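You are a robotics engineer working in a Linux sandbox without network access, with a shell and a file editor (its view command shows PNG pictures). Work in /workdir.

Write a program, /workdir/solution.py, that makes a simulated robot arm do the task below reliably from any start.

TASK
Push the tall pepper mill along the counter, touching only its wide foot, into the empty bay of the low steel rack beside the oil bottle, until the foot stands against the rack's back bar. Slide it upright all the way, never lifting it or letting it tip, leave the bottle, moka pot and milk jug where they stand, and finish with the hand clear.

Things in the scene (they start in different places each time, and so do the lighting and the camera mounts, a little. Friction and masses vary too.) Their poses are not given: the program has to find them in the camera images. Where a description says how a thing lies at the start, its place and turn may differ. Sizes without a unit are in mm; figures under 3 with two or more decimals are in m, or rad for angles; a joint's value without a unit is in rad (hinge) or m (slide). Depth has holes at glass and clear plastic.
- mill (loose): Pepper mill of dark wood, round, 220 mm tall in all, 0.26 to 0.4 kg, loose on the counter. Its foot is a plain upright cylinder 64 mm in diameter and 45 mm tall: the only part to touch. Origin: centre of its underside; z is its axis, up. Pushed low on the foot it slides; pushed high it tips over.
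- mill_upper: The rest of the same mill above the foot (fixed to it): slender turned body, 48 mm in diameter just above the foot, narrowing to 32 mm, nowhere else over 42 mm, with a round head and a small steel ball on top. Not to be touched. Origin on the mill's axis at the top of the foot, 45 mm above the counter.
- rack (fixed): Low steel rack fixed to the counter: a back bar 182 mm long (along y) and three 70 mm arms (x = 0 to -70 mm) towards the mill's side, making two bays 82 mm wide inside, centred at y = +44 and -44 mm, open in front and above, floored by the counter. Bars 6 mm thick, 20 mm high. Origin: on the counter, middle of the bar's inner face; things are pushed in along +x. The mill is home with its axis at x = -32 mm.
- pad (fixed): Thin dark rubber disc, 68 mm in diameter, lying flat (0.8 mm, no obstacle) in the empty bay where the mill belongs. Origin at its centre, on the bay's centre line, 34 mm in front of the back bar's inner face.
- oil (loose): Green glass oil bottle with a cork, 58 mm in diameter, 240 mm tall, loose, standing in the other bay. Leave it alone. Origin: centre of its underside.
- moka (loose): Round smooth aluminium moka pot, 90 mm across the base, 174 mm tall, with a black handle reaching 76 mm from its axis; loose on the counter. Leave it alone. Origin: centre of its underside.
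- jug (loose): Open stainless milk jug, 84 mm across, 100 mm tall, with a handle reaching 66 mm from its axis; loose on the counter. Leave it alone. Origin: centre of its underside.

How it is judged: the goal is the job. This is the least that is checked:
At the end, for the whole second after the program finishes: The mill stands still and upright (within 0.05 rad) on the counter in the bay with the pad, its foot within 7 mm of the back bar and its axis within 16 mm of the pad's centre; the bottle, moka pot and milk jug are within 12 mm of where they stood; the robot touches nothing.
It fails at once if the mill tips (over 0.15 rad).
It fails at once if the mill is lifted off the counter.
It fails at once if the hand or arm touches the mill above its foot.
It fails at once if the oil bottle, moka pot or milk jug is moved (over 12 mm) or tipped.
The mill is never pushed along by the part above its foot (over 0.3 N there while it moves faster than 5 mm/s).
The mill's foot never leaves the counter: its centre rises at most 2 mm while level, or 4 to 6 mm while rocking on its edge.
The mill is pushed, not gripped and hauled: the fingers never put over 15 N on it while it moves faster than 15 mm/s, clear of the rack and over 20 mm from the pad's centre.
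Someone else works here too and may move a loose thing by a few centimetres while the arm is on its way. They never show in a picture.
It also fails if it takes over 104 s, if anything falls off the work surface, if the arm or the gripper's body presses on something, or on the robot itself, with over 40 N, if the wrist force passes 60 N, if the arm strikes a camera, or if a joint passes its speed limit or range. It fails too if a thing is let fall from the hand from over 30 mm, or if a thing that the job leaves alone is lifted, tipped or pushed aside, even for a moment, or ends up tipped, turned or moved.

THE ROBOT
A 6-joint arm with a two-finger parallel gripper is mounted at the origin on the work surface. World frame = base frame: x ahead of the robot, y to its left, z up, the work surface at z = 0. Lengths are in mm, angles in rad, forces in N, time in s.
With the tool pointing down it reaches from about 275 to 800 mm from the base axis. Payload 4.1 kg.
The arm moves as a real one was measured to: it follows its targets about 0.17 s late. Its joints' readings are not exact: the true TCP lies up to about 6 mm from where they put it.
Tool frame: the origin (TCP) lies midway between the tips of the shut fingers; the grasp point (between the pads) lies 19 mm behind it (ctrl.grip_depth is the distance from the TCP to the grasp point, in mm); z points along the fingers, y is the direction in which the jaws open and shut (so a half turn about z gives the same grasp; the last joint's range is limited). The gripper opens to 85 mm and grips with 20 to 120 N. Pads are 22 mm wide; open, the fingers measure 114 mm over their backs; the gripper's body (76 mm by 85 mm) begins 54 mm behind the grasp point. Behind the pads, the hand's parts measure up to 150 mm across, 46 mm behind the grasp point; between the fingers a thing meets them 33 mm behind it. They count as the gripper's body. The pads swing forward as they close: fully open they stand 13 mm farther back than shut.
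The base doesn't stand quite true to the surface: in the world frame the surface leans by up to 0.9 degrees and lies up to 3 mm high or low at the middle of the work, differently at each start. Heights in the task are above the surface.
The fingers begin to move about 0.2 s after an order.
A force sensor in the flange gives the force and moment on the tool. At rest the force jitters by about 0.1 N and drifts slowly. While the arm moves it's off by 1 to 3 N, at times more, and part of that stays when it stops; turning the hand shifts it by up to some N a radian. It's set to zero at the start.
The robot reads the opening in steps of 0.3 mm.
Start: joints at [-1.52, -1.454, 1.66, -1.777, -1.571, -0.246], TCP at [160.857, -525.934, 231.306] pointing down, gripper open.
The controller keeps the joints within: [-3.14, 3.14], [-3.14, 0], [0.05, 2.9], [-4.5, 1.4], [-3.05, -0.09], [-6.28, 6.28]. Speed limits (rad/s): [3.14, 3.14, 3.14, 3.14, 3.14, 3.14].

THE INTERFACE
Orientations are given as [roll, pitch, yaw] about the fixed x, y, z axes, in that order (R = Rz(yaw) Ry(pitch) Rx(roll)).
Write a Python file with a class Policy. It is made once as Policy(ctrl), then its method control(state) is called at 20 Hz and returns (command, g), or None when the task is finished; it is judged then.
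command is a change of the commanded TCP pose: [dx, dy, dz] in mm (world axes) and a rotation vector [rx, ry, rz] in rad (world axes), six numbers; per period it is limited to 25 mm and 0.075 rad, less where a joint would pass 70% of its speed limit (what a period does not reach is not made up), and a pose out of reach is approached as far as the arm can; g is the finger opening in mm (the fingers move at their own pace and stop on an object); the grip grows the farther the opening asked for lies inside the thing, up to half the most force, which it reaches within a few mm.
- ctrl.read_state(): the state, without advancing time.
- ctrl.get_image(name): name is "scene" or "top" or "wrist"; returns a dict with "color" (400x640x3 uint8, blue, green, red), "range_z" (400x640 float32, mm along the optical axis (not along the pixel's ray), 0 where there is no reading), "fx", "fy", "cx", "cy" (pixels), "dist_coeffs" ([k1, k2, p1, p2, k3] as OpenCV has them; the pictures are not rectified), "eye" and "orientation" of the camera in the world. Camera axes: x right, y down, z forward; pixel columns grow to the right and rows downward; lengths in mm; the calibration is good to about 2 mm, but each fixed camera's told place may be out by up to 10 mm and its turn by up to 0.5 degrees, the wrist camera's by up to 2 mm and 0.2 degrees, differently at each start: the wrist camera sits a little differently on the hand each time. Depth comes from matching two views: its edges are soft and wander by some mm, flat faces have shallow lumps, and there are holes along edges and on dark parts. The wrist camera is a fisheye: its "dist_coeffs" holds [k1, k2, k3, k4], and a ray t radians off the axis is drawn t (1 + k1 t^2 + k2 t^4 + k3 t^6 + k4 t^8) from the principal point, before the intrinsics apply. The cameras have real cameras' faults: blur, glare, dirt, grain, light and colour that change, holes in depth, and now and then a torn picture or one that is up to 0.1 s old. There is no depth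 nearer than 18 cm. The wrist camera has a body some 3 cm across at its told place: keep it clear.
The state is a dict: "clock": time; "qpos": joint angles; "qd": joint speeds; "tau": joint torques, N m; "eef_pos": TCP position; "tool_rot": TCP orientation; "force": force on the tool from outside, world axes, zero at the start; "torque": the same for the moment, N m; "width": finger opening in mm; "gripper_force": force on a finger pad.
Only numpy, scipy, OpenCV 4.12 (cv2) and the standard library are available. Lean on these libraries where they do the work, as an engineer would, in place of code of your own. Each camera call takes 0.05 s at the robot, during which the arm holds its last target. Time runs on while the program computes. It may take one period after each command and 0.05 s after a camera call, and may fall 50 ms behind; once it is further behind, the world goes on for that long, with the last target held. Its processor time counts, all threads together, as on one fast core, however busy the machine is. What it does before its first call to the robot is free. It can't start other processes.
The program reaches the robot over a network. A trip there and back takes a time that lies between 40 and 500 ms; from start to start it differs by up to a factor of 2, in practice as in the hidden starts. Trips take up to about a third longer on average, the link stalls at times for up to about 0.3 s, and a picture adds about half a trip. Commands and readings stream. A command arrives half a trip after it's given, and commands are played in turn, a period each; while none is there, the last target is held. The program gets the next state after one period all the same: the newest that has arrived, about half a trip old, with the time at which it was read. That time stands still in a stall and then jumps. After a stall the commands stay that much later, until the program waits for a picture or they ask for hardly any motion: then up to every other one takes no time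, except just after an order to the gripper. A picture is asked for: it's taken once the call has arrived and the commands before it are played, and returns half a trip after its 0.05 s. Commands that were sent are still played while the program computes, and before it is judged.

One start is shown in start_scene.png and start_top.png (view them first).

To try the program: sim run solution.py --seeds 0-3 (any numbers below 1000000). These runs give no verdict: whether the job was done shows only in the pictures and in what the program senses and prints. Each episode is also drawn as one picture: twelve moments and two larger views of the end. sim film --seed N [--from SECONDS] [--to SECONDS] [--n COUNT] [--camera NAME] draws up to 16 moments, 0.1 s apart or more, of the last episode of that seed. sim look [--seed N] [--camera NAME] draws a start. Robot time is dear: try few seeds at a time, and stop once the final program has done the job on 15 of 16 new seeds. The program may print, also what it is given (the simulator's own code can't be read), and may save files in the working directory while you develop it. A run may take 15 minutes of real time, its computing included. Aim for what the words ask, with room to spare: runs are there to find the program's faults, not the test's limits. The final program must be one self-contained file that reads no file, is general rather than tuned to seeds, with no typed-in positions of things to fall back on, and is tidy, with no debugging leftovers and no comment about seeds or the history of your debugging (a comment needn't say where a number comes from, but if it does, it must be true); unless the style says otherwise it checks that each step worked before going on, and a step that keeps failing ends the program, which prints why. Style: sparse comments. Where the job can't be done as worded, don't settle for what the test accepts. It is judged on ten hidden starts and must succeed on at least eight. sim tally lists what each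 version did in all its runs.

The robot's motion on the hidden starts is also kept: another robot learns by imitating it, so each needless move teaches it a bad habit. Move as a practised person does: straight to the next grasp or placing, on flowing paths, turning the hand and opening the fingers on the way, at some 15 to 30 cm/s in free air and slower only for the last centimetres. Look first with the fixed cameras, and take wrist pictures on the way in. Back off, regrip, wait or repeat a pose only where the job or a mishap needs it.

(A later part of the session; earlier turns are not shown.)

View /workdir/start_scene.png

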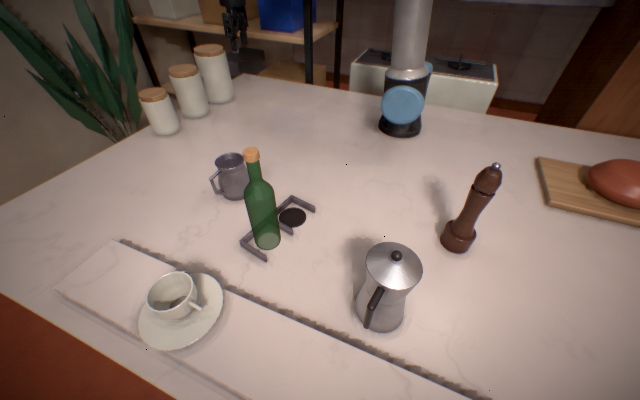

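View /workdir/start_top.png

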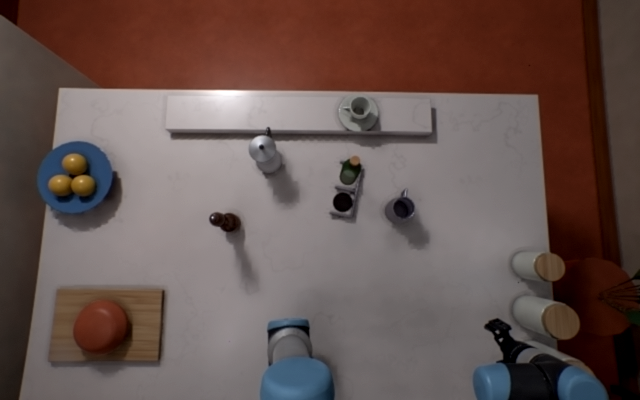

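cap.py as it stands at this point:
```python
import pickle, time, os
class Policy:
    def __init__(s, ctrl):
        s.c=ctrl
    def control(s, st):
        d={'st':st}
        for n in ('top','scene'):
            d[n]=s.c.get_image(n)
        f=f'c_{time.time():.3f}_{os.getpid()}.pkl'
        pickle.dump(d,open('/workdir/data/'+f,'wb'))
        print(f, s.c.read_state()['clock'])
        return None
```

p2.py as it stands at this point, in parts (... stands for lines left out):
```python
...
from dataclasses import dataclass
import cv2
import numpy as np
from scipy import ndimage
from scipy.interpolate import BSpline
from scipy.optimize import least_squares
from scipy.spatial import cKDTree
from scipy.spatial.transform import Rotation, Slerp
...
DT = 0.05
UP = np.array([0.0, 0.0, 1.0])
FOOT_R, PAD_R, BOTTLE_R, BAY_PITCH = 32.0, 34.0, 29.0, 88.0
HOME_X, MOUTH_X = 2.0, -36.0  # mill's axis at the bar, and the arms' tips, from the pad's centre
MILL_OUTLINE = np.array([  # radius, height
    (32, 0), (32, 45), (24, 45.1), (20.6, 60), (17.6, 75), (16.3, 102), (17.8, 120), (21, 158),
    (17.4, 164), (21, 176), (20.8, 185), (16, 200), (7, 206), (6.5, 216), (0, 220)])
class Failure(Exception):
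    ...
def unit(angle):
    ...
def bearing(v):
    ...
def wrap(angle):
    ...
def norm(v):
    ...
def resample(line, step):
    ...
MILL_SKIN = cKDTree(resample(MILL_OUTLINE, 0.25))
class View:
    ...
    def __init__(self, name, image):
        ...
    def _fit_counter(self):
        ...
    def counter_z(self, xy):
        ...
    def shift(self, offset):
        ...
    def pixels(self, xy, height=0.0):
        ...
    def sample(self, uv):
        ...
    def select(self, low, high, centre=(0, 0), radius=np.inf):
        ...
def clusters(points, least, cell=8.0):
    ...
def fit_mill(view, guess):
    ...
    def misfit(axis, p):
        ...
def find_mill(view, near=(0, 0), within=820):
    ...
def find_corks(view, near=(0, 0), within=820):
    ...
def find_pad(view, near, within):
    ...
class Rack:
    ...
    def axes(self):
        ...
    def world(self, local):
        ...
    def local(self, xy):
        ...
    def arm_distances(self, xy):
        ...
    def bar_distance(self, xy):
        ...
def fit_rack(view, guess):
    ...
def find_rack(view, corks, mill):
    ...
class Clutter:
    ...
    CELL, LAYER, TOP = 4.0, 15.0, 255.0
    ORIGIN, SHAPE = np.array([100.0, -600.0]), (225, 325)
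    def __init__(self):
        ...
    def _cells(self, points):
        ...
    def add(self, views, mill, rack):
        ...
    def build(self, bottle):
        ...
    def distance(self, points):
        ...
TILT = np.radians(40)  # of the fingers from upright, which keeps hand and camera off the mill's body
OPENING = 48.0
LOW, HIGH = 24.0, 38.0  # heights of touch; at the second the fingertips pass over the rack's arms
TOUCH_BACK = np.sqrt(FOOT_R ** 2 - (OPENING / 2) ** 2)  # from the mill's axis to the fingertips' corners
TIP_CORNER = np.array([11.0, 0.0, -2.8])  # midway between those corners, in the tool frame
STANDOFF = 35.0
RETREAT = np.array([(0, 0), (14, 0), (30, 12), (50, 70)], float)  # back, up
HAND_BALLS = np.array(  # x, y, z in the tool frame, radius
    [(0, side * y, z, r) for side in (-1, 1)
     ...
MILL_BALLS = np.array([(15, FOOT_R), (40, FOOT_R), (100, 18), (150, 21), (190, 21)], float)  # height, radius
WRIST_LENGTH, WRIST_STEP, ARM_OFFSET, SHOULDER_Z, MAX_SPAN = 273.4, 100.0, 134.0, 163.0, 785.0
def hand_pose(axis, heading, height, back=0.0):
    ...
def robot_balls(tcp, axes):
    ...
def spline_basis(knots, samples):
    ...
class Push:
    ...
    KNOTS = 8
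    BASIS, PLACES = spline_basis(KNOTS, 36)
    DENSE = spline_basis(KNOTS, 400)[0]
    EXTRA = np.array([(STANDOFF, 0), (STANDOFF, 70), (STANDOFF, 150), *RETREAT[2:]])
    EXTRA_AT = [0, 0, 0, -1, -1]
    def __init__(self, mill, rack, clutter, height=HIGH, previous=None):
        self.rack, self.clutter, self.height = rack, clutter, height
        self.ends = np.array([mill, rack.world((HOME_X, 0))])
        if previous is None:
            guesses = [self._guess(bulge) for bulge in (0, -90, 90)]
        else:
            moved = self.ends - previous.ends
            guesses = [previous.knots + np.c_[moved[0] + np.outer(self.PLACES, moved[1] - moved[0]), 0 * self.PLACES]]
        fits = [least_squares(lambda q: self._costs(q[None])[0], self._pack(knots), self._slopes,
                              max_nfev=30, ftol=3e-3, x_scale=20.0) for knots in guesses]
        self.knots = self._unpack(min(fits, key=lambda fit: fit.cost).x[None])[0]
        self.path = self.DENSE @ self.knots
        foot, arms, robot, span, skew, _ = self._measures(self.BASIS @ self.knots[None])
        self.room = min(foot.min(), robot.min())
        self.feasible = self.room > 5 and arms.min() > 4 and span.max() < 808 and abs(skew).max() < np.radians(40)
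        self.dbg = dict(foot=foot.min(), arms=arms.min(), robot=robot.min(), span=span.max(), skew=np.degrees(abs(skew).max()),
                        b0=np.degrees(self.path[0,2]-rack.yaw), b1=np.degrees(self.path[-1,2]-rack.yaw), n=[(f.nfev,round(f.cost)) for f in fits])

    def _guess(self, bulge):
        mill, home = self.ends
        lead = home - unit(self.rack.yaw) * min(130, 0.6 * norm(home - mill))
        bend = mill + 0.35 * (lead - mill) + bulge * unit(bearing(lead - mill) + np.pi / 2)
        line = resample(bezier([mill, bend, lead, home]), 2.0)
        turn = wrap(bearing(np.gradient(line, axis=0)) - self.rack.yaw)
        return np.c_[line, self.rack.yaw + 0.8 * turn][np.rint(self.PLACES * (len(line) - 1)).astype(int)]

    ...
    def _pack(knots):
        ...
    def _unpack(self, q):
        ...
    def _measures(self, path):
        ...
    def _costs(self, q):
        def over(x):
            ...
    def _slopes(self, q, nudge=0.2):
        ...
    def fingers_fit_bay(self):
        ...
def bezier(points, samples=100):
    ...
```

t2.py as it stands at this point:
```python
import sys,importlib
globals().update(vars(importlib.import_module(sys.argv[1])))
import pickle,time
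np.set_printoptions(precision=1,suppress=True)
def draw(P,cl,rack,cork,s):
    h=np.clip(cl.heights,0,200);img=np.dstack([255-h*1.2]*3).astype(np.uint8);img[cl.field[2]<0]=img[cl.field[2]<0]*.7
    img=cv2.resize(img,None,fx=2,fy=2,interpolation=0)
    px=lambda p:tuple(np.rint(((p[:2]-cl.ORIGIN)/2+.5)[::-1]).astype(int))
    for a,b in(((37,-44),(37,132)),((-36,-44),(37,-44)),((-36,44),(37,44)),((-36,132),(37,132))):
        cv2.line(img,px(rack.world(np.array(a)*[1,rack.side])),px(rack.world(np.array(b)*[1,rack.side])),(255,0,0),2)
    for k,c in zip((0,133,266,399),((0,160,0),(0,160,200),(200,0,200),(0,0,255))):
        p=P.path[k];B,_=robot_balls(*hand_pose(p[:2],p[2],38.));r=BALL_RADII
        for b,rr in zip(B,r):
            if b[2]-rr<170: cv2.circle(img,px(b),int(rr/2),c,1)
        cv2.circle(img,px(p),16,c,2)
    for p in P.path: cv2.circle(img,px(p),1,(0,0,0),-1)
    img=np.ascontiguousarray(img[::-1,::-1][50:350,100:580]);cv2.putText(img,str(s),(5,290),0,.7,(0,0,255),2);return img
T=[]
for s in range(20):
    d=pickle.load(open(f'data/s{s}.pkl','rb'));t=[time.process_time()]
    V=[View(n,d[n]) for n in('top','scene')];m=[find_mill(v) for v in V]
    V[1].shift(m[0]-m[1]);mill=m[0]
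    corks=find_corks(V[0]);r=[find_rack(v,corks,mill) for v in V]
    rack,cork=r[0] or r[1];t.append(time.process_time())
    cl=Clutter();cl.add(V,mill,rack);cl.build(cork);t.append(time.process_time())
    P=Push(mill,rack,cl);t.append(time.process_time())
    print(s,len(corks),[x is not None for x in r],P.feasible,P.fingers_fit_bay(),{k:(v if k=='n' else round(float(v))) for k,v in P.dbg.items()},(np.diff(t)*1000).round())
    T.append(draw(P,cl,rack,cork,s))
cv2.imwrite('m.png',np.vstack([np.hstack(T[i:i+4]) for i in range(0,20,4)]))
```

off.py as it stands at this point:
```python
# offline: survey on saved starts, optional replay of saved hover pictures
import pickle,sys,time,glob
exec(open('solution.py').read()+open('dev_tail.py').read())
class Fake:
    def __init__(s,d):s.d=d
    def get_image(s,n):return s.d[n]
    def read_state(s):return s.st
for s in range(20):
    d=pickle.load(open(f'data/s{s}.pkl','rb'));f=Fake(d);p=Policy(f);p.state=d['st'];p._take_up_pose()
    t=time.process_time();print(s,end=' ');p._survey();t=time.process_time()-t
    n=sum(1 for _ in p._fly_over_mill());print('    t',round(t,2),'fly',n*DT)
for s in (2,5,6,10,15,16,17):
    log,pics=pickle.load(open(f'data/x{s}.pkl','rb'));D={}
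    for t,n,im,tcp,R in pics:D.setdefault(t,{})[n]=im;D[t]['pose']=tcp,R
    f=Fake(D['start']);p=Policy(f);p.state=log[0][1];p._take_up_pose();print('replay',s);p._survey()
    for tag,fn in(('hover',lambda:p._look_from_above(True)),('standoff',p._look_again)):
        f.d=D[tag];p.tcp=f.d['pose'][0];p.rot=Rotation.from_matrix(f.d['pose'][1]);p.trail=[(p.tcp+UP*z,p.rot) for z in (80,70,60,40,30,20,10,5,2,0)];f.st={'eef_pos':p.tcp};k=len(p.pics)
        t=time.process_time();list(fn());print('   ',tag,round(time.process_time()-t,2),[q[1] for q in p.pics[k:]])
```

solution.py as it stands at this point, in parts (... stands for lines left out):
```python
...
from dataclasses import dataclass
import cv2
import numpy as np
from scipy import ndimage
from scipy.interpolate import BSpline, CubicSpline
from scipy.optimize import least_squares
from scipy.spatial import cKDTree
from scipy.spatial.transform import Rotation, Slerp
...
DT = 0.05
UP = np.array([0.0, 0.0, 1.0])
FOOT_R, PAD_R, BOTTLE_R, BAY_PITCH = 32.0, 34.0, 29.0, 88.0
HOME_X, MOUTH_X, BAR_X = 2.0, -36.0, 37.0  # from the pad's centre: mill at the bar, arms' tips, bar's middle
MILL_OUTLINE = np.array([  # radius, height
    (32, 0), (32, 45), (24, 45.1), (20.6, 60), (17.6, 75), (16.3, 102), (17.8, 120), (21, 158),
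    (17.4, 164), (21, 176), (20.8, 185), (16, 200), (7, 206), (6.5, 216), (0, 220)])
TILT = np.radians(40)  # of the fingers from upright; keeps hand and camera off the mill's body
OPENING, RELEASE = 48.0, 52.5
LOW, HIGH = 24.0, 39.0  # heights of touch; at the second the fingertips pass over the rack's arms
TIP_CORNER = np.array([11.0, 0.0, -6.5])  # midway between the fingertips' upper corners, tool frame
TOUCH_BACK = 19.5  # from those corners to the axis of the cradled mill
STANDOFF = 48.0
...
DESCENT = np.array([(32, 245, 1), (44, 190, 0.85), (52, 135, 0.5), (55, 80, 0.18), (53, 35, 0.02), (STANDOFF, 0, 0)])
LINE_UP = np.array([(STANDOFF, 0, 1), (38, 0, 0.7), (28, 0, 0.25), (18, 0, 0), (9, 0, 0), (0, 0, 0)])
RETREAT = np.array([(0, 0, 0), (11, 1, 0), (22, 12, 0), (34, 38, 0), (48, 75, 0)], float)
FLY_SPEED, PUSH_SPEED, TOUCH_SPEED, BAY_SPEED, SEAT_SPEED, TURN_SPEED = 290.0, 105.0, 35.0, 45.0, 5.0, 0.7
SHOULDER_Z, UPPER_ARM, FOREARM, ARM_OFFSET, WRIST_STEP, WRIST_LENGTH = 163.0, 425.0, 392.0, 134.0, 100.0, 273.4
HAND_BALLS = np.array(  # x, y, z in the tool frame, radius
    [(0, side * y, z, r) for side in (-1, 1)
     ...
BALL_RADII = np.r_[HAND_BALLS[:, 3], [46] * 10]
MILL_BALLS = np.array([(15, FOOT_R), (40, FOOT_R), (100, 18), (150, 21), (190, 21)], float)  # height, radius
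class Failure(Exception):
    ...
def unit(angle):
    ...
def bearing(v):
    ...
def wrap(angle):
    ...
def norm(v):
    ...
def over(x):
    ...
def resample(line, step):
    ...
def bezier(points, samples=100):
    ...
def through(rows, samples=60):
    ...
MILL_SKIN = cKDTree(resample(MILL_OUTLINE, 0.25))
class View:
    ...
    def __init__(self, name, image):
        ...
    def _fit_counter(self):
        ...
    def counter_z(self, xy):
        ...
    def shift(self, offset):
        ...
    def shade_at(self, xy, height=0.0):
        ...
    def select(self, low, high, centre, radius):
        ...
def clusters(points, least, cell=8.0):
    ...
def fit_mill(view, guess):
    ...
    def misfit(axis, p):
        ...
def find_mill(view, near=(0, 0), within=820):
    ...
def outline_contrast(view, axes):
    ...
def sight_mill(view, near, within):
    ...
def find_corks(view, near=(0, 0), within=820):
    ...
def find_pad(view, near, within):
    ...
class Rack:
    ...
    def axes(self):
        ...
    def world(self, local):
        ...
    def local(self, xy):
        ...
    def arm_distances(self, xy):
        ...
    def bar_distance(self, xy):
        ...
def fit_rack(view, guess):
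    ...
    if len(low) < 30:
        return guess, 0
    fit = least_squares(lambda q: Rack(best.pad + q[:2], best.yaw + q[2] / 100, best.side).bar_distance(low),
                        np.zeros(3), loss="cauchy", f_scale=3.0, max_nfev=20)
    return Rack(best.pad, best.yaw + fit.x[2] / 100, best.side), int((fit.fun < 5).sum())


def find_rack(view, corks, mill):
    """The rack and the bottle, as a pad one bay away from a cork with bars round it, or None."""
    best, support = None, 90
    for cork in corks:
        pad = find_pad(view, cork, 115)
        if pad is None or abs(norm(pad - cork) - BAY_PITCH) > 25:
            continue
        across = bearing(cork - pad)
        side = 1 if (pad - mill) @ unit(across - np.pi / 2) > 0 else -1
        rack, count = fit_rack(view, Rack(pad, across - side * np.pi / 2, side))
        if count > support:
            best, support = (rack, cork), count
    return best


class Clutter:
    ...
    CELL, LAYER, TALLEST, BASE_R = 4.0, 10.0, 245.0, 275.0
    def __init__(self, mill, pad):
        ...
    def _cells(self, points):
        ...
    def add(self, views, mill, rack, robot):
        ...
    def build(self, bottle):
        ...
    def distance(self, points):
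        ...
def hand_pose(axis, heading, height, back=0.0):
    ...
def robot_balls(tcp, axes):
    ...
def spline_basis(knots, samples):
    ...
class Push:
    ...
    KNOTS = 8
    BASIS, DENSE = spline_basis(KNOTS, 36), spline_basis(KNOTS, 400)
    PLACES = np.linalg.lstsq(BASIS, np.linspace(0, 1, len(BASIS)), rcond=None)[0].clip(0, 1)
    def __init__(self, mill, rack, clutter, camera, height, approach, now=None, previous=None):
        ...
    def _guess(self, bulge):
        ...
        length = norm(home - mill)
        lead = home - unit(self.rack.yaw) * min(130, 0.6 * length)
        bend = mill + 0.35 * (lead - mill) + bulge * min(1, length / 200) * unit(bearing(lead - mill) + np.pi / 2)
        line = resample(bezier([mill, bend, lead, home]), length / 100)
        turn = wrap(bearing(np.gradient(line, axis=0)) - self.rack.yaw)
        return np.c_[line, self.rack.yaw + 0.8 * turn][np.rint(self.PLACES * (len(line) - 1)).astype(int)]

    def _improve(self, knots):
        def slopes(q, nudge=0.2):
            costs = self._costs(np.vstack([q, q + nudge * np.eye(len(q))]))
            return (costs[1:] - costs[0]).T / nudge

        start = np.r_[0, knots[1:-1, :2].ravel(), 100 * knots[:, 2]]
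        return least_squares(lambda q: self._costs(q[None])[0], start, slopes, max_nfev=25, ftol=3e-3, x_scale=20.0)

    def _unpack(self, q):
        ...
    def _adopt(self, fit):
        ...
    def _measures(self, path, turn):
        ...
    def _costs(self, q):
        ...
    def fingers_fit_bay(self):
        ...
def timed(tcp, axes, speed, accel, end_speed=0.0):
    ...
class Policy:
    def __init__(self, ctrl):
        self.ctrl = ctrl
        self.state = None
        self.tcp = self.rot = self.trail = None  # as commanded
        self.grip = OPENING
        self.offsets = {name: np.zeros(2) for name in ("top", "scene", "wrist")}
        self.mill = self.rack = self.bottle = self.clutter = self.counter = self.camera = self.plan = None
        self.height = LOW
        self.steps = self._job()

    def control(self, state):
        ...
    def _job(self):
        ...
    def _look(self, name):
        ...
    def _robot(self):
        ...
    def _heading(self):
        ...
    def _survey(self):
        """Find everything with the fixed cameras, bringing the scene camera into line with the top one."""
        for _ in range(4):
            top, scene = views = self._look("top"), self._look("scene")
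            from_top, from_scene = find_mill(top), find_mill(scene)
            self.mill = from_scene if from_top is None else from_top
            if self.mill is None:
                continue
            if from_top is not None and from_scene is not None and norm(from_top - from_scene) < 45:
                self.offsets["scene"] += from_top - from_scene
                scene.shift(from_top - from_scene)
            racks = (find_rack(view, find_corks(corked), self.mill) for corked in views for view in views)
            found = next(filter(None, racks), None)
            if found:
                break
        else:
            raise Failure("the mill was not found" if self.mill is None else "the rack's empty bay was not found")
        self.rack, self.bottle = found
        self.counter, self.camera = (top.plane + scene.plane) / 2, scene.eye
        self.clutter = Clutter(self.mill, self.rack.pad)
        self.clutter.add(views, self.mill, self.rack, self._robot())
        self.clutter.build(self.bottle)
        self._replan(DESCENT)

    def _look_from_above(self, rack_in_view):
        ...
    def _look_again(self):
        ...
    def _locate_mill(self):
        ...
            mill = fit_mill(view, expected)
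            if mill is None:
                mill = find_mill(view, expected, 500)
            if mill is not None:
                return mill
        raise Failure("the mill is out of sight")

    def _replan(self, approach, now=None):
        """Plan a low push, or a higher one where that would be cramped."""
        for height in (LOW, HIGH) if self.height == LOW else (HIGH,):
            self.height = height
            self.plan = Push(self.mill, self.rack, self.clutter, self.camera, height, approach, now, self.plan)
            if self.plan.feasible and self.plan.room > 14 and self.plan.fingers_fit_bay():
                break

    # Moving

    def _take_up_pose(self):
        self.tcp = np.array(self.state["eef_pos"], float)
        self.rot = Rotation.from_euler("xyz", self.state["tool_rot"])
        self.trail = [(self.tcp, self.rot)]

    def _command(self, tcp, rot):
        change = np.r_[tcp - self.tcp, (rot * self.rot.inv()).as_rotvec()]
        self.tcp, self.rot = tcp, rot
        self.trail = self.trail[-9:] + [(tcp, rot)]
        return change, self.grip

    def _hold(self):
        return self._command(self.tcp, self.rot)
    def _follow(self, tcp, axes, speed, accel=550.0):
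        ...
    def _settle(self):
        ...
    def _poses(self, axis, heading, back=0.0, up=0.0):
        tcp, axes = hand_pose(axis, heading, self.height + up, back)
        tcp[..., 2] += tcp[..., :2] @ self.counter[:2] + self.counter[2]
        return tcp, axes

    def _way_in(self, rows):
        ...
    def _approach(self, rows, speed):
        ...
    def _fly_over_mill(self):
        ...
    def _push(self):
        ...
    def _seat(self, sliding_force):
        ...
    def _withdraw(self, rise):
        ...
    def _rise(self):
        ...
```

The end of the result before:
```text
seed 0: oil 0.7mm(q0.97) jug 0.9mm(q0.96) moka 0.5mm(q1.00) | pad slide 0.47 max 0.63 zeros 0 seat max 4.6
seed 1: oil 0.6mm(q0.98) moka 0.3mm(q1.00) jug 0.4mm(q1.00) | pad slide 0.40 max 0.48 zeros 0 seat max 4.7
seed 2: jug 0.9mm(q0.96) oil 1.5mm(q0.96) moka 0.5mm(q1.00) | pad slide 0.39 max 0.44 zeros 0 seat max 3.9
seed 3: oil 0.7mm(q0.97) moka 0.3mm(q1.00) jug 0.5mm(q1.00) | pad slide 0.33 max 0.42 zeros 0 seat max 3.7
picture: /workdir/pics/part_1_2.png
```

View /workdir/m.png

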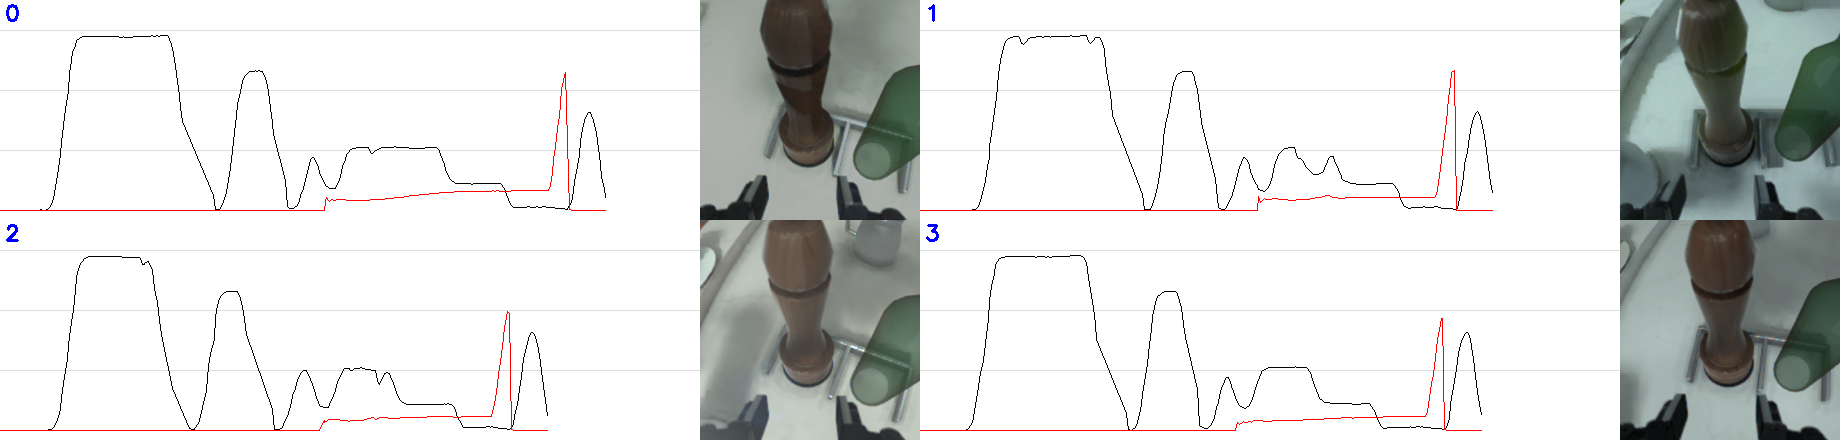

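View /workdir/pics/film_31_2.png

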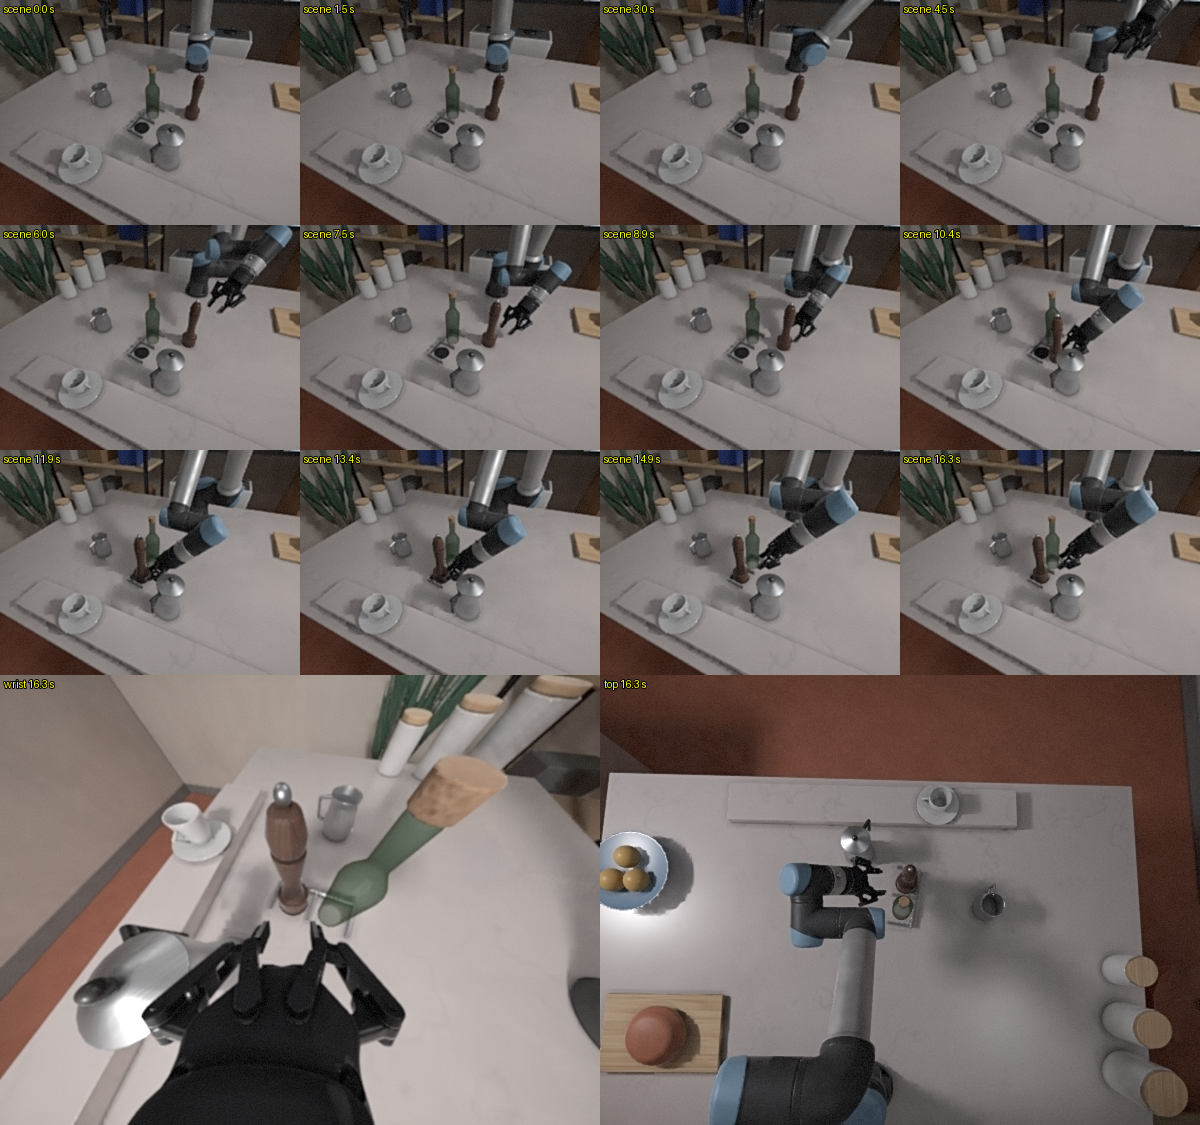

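```bash
cd /workdir; cat > an5.py <<'E'
from solution import *
import pickle
np.set_printoptions(precision=1,suppress=True,linewidth=170)
for f,t in (('x2',5.8),('run2',5.9),('run3',4.2),('x16',4.8)):
    log,pics=pickle.load(open(f'data/{f}.pkl','rb'));m=find_mill(View('top',pics[0][2]))
    T=np.array([l[1]['clock'] for l in log]);p=np.array([l[1]['eef_pos'] for l in log])
    for dt in(-.5,0):
        q=np.array([np.interp(t+dt,T,c) for c in p.T]);print(f,dt,q-np.r_[m,0],norm(q-np.r_[m,0]).round(),end=' | ')
    print()
for s in range(4):
    log,pics=pickle.load(open(f'data/run{s}.pkl','rb'))
    print(s,[(t[:3],n[0],find_corks(View(n,im),(550,-120),230)) for t,n,im,*_ in pics if n!='wrist'])
log,pics=pickle.load(open(f'data/run2.pkl','rb'))
F=np.array([l[1]['force'] for l in log if l[0] in('push','seat')]);print(F[:len(F)//6*6].reshape(-1,6,3).mean(1).T)
E
python3 an5.py
```

```text
x2 -0.5 [-10.7  58.3 263.9] 270.0 | x2 0 [-36.   50.7 183.3] 194.0 | 
run2 -0.5 [-45.7  36.7 261.1] 268.0 | run2 0 [-62.7  46.4 169.4] 187.0 | 
run3 -0.5 [-139.2 -169.5  300.2] 372.0 | run3 0 [-65.1 -45.3 290.3] 301.0 | 
x16 -0.5 [-41.7   1.8 275.4] 279.0 | x16 0 [-18.8  41.8 268.9] 273.0 | 
0 [('sta', 't', [array([ 421.1, -123.3])]), ('sta', 's', [array([ 421.2, -124.8])]), ('hov', 's', [array([ 421.4, -124.7])]), ('sta', 's', [array([ 421.1, -124.3])]), ('aft', 't', [array([ 421.2, -123.4])]), ('aft', 's', [array([ 421.1, -123.9]), array([447.3,  13.9])])]
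1 [('sta', 't', [array([505.9, -59.5])]), ('sta', 's', [array([523.9, -73.3])]), ('hov', 's', [array([522.5, -73.4])]), ('sta', 's', [array([523. , -73.3])]), ('aft', 't', [array([506. , -60.9]), array([561.3,  97.8])]), ('aft', 's', [array([523.3, -73. ]), array([594.5,  88.6])])]
2 [('sta', 't', [array([525.7, -93.3])]), ('sta', 's', [array([521.7, -87.5])]), ('hov', 's', [array([522.7, -87.4])]), ('sta', 's', [array([522.2, -89.3])]), ('aft', 't', [array([523.2, -93.4])]), ('aft', 's', [array([521. , -88.1])])]
3 [('sta', 't', [array([495. , -90.3])]), ('sta', 's', [array([501. , -81.1])]), ('hov', 's', [array([501.2, -81.1])]), ('sta', 's', [array([501. , -80.7])]), ('aft', 't', [array([495.9, -90.1])]), ('aft', 's', [array([501.4, -81.3]), array([584.2,  79.8])])]
[[-0.2 -0.7 -1.2 -0.5 -0.6 -1.4 -1.7 -1.4 -1.5 -1.  -0.7 -0.8 -0.2 -0.3 -0.6  0.   0.3  0.5  0.3]
 [ 1.4  1.7  1.5  1.4  1.7  1.8  1.9  1.9  1.5  1.8  1.6  1.9  2.1  1.7  1.6  1.7  1.1  1.4  0.9]
 [ 1.   0.9  0.5  1.1  0.5  0.6  0.6  0.3  1.1  0.9  1.   1.1  1.4  1.4  1.3  1.2  1.4  1.1  1.2]]
```

```bash
cd /workdir; python3 - <<'E'
s=open('solution.py').read()
s=s.replace('''def find_rack(view, corks, mill):''','''def find_rack(view, corks):''')
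s=s.replace('''        across = bearing(cork - pad)
        side = 1 if (pad - mill) @ unit(across - np.pi / 2) > 0 else -1
        rack, count = fit_rack(view, Rack(pad, across - side * np.pi / 2, side))
        if count > support:
            best, support = (rack, cork), count
''','''        for side in (-1, 1):
            rack, count = fit_rack(view, Rack(pad, bearing(cork - pad) - side * np.pi / 2, side))
            if count > support:
                best, support = (rack, cork), count
''')
s=s.replace("find_corks(corked), self.mill)","find_corks(corked))")
a=s.index("        fits = []\n");b=s.index("    def _improve")
s=s[:a]+'''        if previous is None:
            first = self._guess(0, 0)
        else:
            moved = self.ends - previous.ends
            first = previous.knots.copy()
            first[:, :2] += moved[0] + np.outer(self.PLACES, moved[1] - moved[0])
        fits = [self._improve(first)]
        self._adopt(fits[0])
        if not self.feasible or self.room < (4 if previous else 13):
            fits += [self._improve(self._guess(*shape)) for shape in ((0, -0.35), (0, 0.35), (-90, 0), (90, 0))]
            self._adopt(min(fits, key=lambda fit: fit.cost))

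    def _guess(self, bulge, last_turn):
        mill, home = self.ends
        length = norm(home - mill)
        lead = home - unit(self.rack.yaw) * min(130, 0.6 * length)
        bend = mill + 0.35 * (lead - mill) + bulge * min(1, length / 200) * unit(bearing(lead - mill) + np.pi / 2)
        line = resample(bezier([mill, bend, lead, home]), length / 100)
        turn = 0.8 * wrap(bearing(np.gradient(line, axis=0)) - self.rack.yaw)
        turn += last_turn * np.linspace(0, 1, len(line))
        return np.c_[line, self.rack.yaw + turn][np.rint(self.PLACES * (len(line) - 1)).astype(int)]

'''+s[b:]
a=s.index("    def _replan(");b=s.index("    # Moving")
s=s[:a]+'''    def _replan(self, approach, now=None):
        """Plan the push: low on the foot where there is ample room, otherwise above the rack's arms."""
        def plan(height, previous):
            return Push(self.mill, self.rack, self.clutter, self.camera, height, approach, now, previous)

        def roomy(push):
            return push.feasible and push.room > 14 and push.fingers_fit_bay()

        if self.plan is None:
            high = plan(HIGH, None)
            low = plan(LOW, high) if roomy(high) else None
            self.plan = low if low and roomy(low) else high
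        else:
            self.plan = plan(self.plan.height, self.plan)
            if self.plan.height == LOW and not roomy(self.plan):
                self.plan = plan(HIGH, self.plan)

'''+s[b:]
s=s.replace("        self.height = LOW\n","")
s=s.replace("hand_pose(axis, heading, self.height + up, back)","hand_pose(axis, heading, self.plan.height + up, back)")
open('solution.py','w').write(s)
E
sim run cap.py --seeds 20-59 > cap.log; python3 - <<'E'
import re,os
t=open('cap.log').read()
for s,f in re.findall(r'seed (\d+):.*?(c_\S+pkl)',t,re.S): os.rename('data/'+f,f'data/s{s}.pkl')
E
cat > off2.py <<'E'
import pickle,sys,time
exec(open('solution.py').read()+open('dev_tail.py').read())
src=open('t2.py').read();exec(src[src.index('def draw'):src.index('T=[]')].replace('cl.ORIGIN','cl.origin').replace("img=np.ascontiguousarray(img[::-1,::-1][50:350,100:580])","img=cv2.resize(np.ascontiguousarray(img[::-1,::-1][60:-60,40:-90]),(384,240),interpolation=cv2.INTER_AREA)").replace('(5,290)','(5,230)'))
class Fake:
    def __init__(s,d):s.d=d
    def get_image(s,n):return s.d[n]
    def read_state(s):return s.st
T=[]
for s in range(int(sys.argv[1]),int(sys.argv[2])):
    d=pickle.load(open(f'data/s{s}.pkl','rb'));f=Fake(d);p=Policy(f);p.state=d['st'];p._take_up_pose()
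    t=time.process_time();print(s,end=' ')
    try:p._survey()
    except Failure as e:print('FAIL',e);continue
    t=time.process_time()-t
    V=[View(n,d[n]) for n in('top','scene')]
    sup=[fit_rack(V[0],Rack(p.rack.pad,p.rack.yaw+k*np.pi,p.rack.side*(1-2*k)))[1] for k in(0,1)]
    B=[]
    for _ in p._fly_over_mill():
        b,sp=robot_balls(p.tcp,p.rot.as_matrix());B.append([(p.clutter.distance(b)-BALL_RADII).min(),(np.hypot(norm(b[:,:2]-p.mill),over(b[:,2]-200))-21-BALL_RADII).min(),sp,(norm(b-p.camera)-BALL_RADII).min()])
    print('      t',round(t,2),'yaw',round(np.degrees(wrap(p.rack.yaw))),sup,'mills',[find_mill(v) is not None for v in V],'fly',np.min(B,0).round(),np.max(B,0)[2].round())
    T.append(draw(p.plan,p.clutter,p.rack,p.bottle,s))
while len(T)%5:T.append(T[0]*0)
cv2.imwrite('m.png',np.vstack([np.hstack(T[i:i+5]) for i in range(0,len(T),5)]))
E
OMP_NUM_THREADS=1 python3 off2.py 0 20 | paste - - | sed 's/mill\[.*\]\t//;s/plan start//'; OMP_NUM_THREADS=1 python3 off2.py 20 60 | paste - - | sed 's/mill\[.*\]\t//;s/plan start//'
```

View /workdir/m.png

```text
0  h39 ok1 foot29 arms9.0 robot15@23 span455-651 skew14 turn0 b[ 25. -18.]       t 0.81 yaw -102 [289, 198] mills [True, True] fly [ 65.  76. 424. 461.] 658.0
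1  h39 ok1 foot25 arms8.9 robot13@23 span457-785 skew16 turn15 b[-37.  -0.]       t 0.54 yaw -79 [265, 156] mills [True, True] fly [ 39.  56. 470. 267.] 783.0
2  h39 ok1 foot30 arms8.5 robot8@7 span239-492 skew22 turn0 b[59. 18.]       t 1.05 yaw -98 [243, 151] mills [True, True] fly [154.  75. 350. 569.] 552.0
3  h39 ok1 foot32 arms9.0 robot14@23 span450-665 skew10 turn0 b[4. 9.]       t 0.42 yaw -88 [246, 158] mills [True, True] fly [ 66.  64. 443. 386.] 665.0
4  h39 ok1 foot28 arms8.8 robot17@23 span437-581 skew4 turn0 b[31.  5.]       t 0.94 yaw -99 [212, 136] mills [True, True] fly [154.  65. 400. 522.] 581.0
5  h24 ok1 foot26 arms8.9 robot28@23 span408-563 skew10 turn0 b[29.  0.]       t 0.37 yaw -94 [202, 122] mills [True, True] fly [154.  53. 383. 557.] 564.0
6  h39 ok1 foot24 arms8.9 robot14@23 span381-783 skew11 turn0 b[-25.   0.]       t 0.38 yaw -93 [240, 125] mills [True, True] fly [ 93.  69. 462. 302.] 785.0
7  h39 ok1 foot29 arms9.0 robot14@23 span380-727 skew12 turn0 b[-17.  -0.]       t 0.45 yaw -96 [259, 178] mills [True, True] fly [ 44.  71. 458. 331.] 731.0
8  h39 ok1 foot29 arms8.9 robot13@23 span240-747 skew15 turn0 b[-37.  -0.]       t 0.4 yaw -83 [255, 181] mills [True, True] fly [ 84.  63. 451. 367.] 746.0
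9  h24 ok1 foot26 arms9.0 robot25@2 span385-556 skew8 turn0 b[14.  1.]       t 0.35 yaw -85 [222, 144] mills [True, True] fly [154.  48. 392. 522.] 555.0
10  h39 ok1 foot27 arms8.0 robot10@13 span414-570 skew23 turn0 b[43. 16.]       t 1.0 yaw -99 [216, 125] mills [True, True] fly [154.  73. 422. 400.] 552.0
11  h24 ok1 foot27 arms8.8 robot28@0 span280-505 skew2 turn0 b[49.  1.]       t 0.35 yaw -101 [216, 139] mills [True, True] fly [154.  53. 345. 561.] 552.0
12  h39 ok1 foot34 arms8.6 robot13@23 span390-536 skew8 turn0 b[39. 10.]       t 0.74 yaw -96 [201, 138] mills [True, True] fly [154.  60. 375. 563.] 552.0
13  h39 ok1 foot31 arms8.9 robot20@23 span480-655 skew5 turn0 b[23.  0.]       t 0.45 yaw -95 [222, 148] mills [True, True] fly [154.  67. 419. 493.] 656.0
14  h24 ok1 foot23 arms8.8 robot26@0 span238-448 skew17 turn0 b[38.  1.]       t 0.41 yaw -80 [221, 133] mills [True, True] fly [154.  59. 339. 547.] 552.0
15  h39 ok1 foot26 arms8.8 robot11@7 span319-798 skew17 turn43 b[-44.   0.]       t 1.14 yaw -99 [220, 150] mills [True, True] fly [ 59.  60. 477. 267.] 722.0
16  h39 ok1 foot27 arms8.2 robot10@7 span386-594 skew20 turn0 b[15. 14.]       t 1.0 yaw -94 [232, 145] mills [True, True] fly [ 89.  62. 432. 400.] 592.0
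17  h39 ok1 foot24 arms9.0 robot13@23 span422-785 skew21 turn13 b[-20.   1.]       t 0.61 yaw -95 [218, 135] mills [True, True] fly [154.  65. 471. 269.] 787.0
18  h39 ok1 foot21 arms8.9 robot14@23 span407-785 skew10 turn7 b[-25.   1.]       t 0.36 yaw -99 [213, 127] mills [True, True] fly [ 70.  59. 465. 280.] 784.0
19  h39 ok1 foot18 arms9.0 robot14@23 span467-779 skew11 turn0 b[-11.   1.]       t 0.32 yaw -100 [228, 142] mills [True, True] fly [150.  65. 461. 332.] 781.0
20  h24 ok1 foot25 arms8.9 robot24@2 span344-466 skew1 turn0 b[27.  1.]       t 0.46 yaw -89 [209, 127] mills [True, True] fly [154.  53. 370. 558.] 552.0
21  h24 ok1 foot27 arms8.8 robot26@2 span421-558 skew2 turn0 b[40.  1.]       t 0.41 yaw -100 [229, 146] mills [True, True] fly [154.  61. 381. 586.] 564.0
22  h24 ok1 foot25 arms8.9 robot27@23 span391-595 skew13 turn0 b[6. 0.]       t 0.34 yaw -84 [224, 140] mills [True, True] fly [154.  50. 417. 445.] 595.0
23  h39 ok0 foot17 arms5.0 robot-0@7 span447-682 skew25 turn0 b[22. 24.]       t 1.13 yaw -99 [249, 164] mills [True, True] fly [ 95.  64. 433. 406.] 682.0
24  h39 ok1 foot27 arms9.0 robot13@23 span377-730 skew13 turn0 b[-9.  9.]       t 0.38 yaw -89 [294, 179] mills [True, True] fly [ 70.  65. 422. 458.] 731.0
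25  h39 ok1 foot25 arms8.9 robot16@23 span372-491 skew5 turn0 b[33.  6.]       t 0.38 yaw -93 [244, 156] mills [True, True] fly [ 99.  64. 400. 450.] 552.0
26  h24 ok1 foot25 arms8.9 robot25@0 span362-474 skew1 turn0 b[23.  1.]       t 0.41 yaw -85 [199, 131] mills [True, True] fly [154.  47. 374. 518.] 552.0
27  h24 ok1 foot31 arms8.9 robot30@7 span364-511 skew1 turn0 b[20.  0.]       t 0.35 yaw -94 [232, 185] mills [True, True] fly [126.  51. 389. 519.] 552.0
28  h39 ok1 foot29 arms9.0 robot13@23 span386-785 skew12 turn13 b[ 1. 10.]       t 0.39 yaw -100 [257, 167] mills [True, True] fly [ 54.  66. 439. 374.] 788.0
29  h24 ok1 foot28 arms8.8 robot18@23 span418-541 skew1 turn0 b[25.  1.]       t 0.43 yaw -94 [220, 162] mills [True, True] fly [154.  42. 394. 498.] 552.0
30  h24 ok1 foot24 arms8.9 robot23@0 span312-527 skew13 turn0 b[9. 1.]       t 0.39 yaw -88 [217, 142] mills [True, True] fly [154.  40. 391. 482.] 552.0
31  h24 ok1 foot32 arms9.0 robot26@4 span460-645 skew17 turn0 b[18. -0.]       t 0.37 yaw -90 [218, 165] mills [True, True] fly [150.  56. 417. 463.] 648.0
32  h39 ok1 foot24 arms9.0 robot13@23 span412-736 skew9 turn0 b[-31.   0.]       t 0.4 yaw -94 [236, 136] mills [True, True] fly [ 69.  67. 468. 324.] 738.0
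33  h39 ok1 foot25 arms9.0 robot14@23 span406-785 skew12 turn4 b[-20.   7.]       t 0.57 yaw -95 [274, 199] mills [True, True] fly [ 43.  62. 465. 294.] 785.0
34  h24 ok1 foot24 arms9.0 robot24@2 span349-507 skew7 turn0 b[27.  1.]       t 0.38 yaw -89 [223, 136] mills [True, True] fly [154.  52. 363. 597.] 552.0
35  h24 ok1 foot25 arms8.7 robot17@3 span289-582 skew23 turn0 b[-5.  0.]       t 0.84 yaw -80 [248, 175] mills [True, True] fly [119.  58. 445. 368.] 585.0
36  h39 ok1 foot24 arms9.0 robot18@23 span391-548 skew1 turn0 b[12.  0.]       t 0.43 yaw -91 [247, 183] mills [True, True] fly [ 75.  66. 408. 480.] 552.0
37  h24 ok1 foot27 arms8.8 robot24@7 span331-477 skew1 turn0 b[18. -1.]       t 0.52 yaw -83 [247, 173] mills [True, True] fly [154.  49. 367. 581.] 552.0
38  h39 ok1 foot21 arms8.9 robot13@23 span276-743 skew15 turn0 b[-27.   1.]       t 0.47 yaw -88 [222, 170] mills [True, True] fly [114.  61. 444. 357.] 742.0
39  h39 ok1 foot24 arms8.8 robot13@23 span243-765 skew16 turn0 b[-37.   0.]       t 0.44 yaw -88 [221, 163] mills [True, True] fly [ 71.  69. 477. 275.] 767.0
40  h24 ok1 foot30 arms9.0 robot27@2 span417-565 skew4 turn0 b[13.  0.]       t 0.4 yaw -99 [188, 128] mills [True, True] fly [154.  46. 425. 416.] 563.0
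41  h24 ok1 foot27 arms8.9 robot27@2 span410-533 skew1 turn0 b[27.  0.]       t 0.4 yaw -83 [237, 140] mills [True, True] fly [154.  54. 370. 567.] 552.0
42  h39 ok1 foot28 arms8.9 robot13@23 span416-785 skew16 turn5 b[-25.  -1.]       t 0.34 yaw -84 [215, 159] mills [True, True] fly [ 77.  70. 463. 315.] 790.0
43  h24 ok1 foot28 arms8.9 robot28@7 span315-465 skew1 turn0 b[21. -0.]       t 0.47 yaw -82 [238, 166] mills [True, True] fly [154.  59. 367. 566.] 552.0
44  h39 ok1 foot30 arms8.8 robot13@23 span348-786 skew19 turn16 b[-41.   0.]       t 0.41 yaw -79 [278, 173] mills [True, True] fly [ 35.  58. 467. 291.] 784.0
45  h39 ok1 foot28 arms9.0 robot13@23 span401-746 skew14 turn0 b[-26.  -0.]       t 0.35 yaw -83 [267, 179] mills [True, True] fly [ 54.  66. 450. 362.] 748.0
46  h39 ok1 foot28 arms8.2 robot8@7 span411-647 skew22 turn0 b[11. 19.]       t 0.91 yaw -87 [218, 140] mills [True, True] fly [119.  53. 418. 429.] 641.0
47  h39 ok1 foot26 arms9.0 robot13@23 span437-785 skew11 turn8 b[-7. 10.]       t 0.82 yaw -99 [285, 191] mills [True, True] fly [ 62.  61. 456. 303.] 785.0
48  h39 ok1 foot28 arms8.9 robot14@23 span343-722 skew12 turn0 b[-20.   0.]       t 0.53 yaw -85 [190, 145] mills [True, True] fly [154.  53. 432. 426.] 717.0
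49  h24 ok1 foot24 arms8.9 robot26@23 span335-552 skew14 turn0 b[ 5. -0.]       t 0.43 yaw -88 [246, 172] mills [True, True] fly [ 61.  55. 414. 444.] 556.0
50  h24 ok1 foot24 arms9.0 robot21@4 span418-533 skew2 turn0 b[15.  2.]       t 0.39 yaw -79 [244, 166] mills [True, True] fly [137.  54. 389. 500.] 552.0
51  h24 ok1 foot22 arms9.0 robot22@0 span439-585 skew6 turn0 b[23.  1.]       t 0.37 yaw -97 [225, 142] mills [True, True] fly [154.  49. 406. 459.] 584.0
52  h39 ok1 foot26 arms8.9 robot13@23 span435-608 skew8 turn0 b[39.  9.]       t 1.27 yaw -100 [245, 163] mills [True, True] fly [147.  64. 385. 594.] 607.0
53  h39 ok1 foot29 arms8.9 robot13@23 span298-713 skew12 turn0 b[-57.  -0.]       t 0.46 yaw -80 [240, 147] mills [True, True] fly [ 51.  64. 488. 246.] 713.0
54  h39 ok1 foot29 arms8.9 robot14@23 span264-752 skew15 turn0 b[-41.   0.]       t 0.84 yaw -89 [225, 164] mills [True, True] fly [ 81.  66. 480. 294.] 753.0
55  h39 ok1 foot25 arms8.9 robot13@23 span393-797 skew14 turn60 b[-99.   0.]       t 0.39 yaw -96 [226, 135] mills [True, True] fly [ 35.  61. 492. 196.] 783.0
56  h39 ok1 foot26 arms9.0 robot13@23 span476-781 skew11 turn-0 b[-11.   1.]       t 0.48 yaw -85 [248, 155] mills [True, True] fly [ 94.  63. 442. 404.] 782.0
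57  h24 ok1 foot24 arms8.9 robot18@4 span493-568 skew20 turn0 b[28.  0.]       t 0.45 yaw -94 [214, 128] mills [True, True] fly [154.  55. 437. 372.] 567.0
58  h39 ok1 foot29 arms9.0 robot14@23 span339-705 skew13 turn0 b[-27.   0.]       t 0.45 yaw -97 [230, 138] mills [True, True] fly [ 87.  66. 466. 332.] 706.0
59  h39 ok1 foot25 arms8.8 robot13@23 span265-786 skew19 turn15 b[-13.   1.]       t 0.36 yaw -92 [232, 170] mills [True, True] fly [ 77.  62. 452. 346.] 786.0
```

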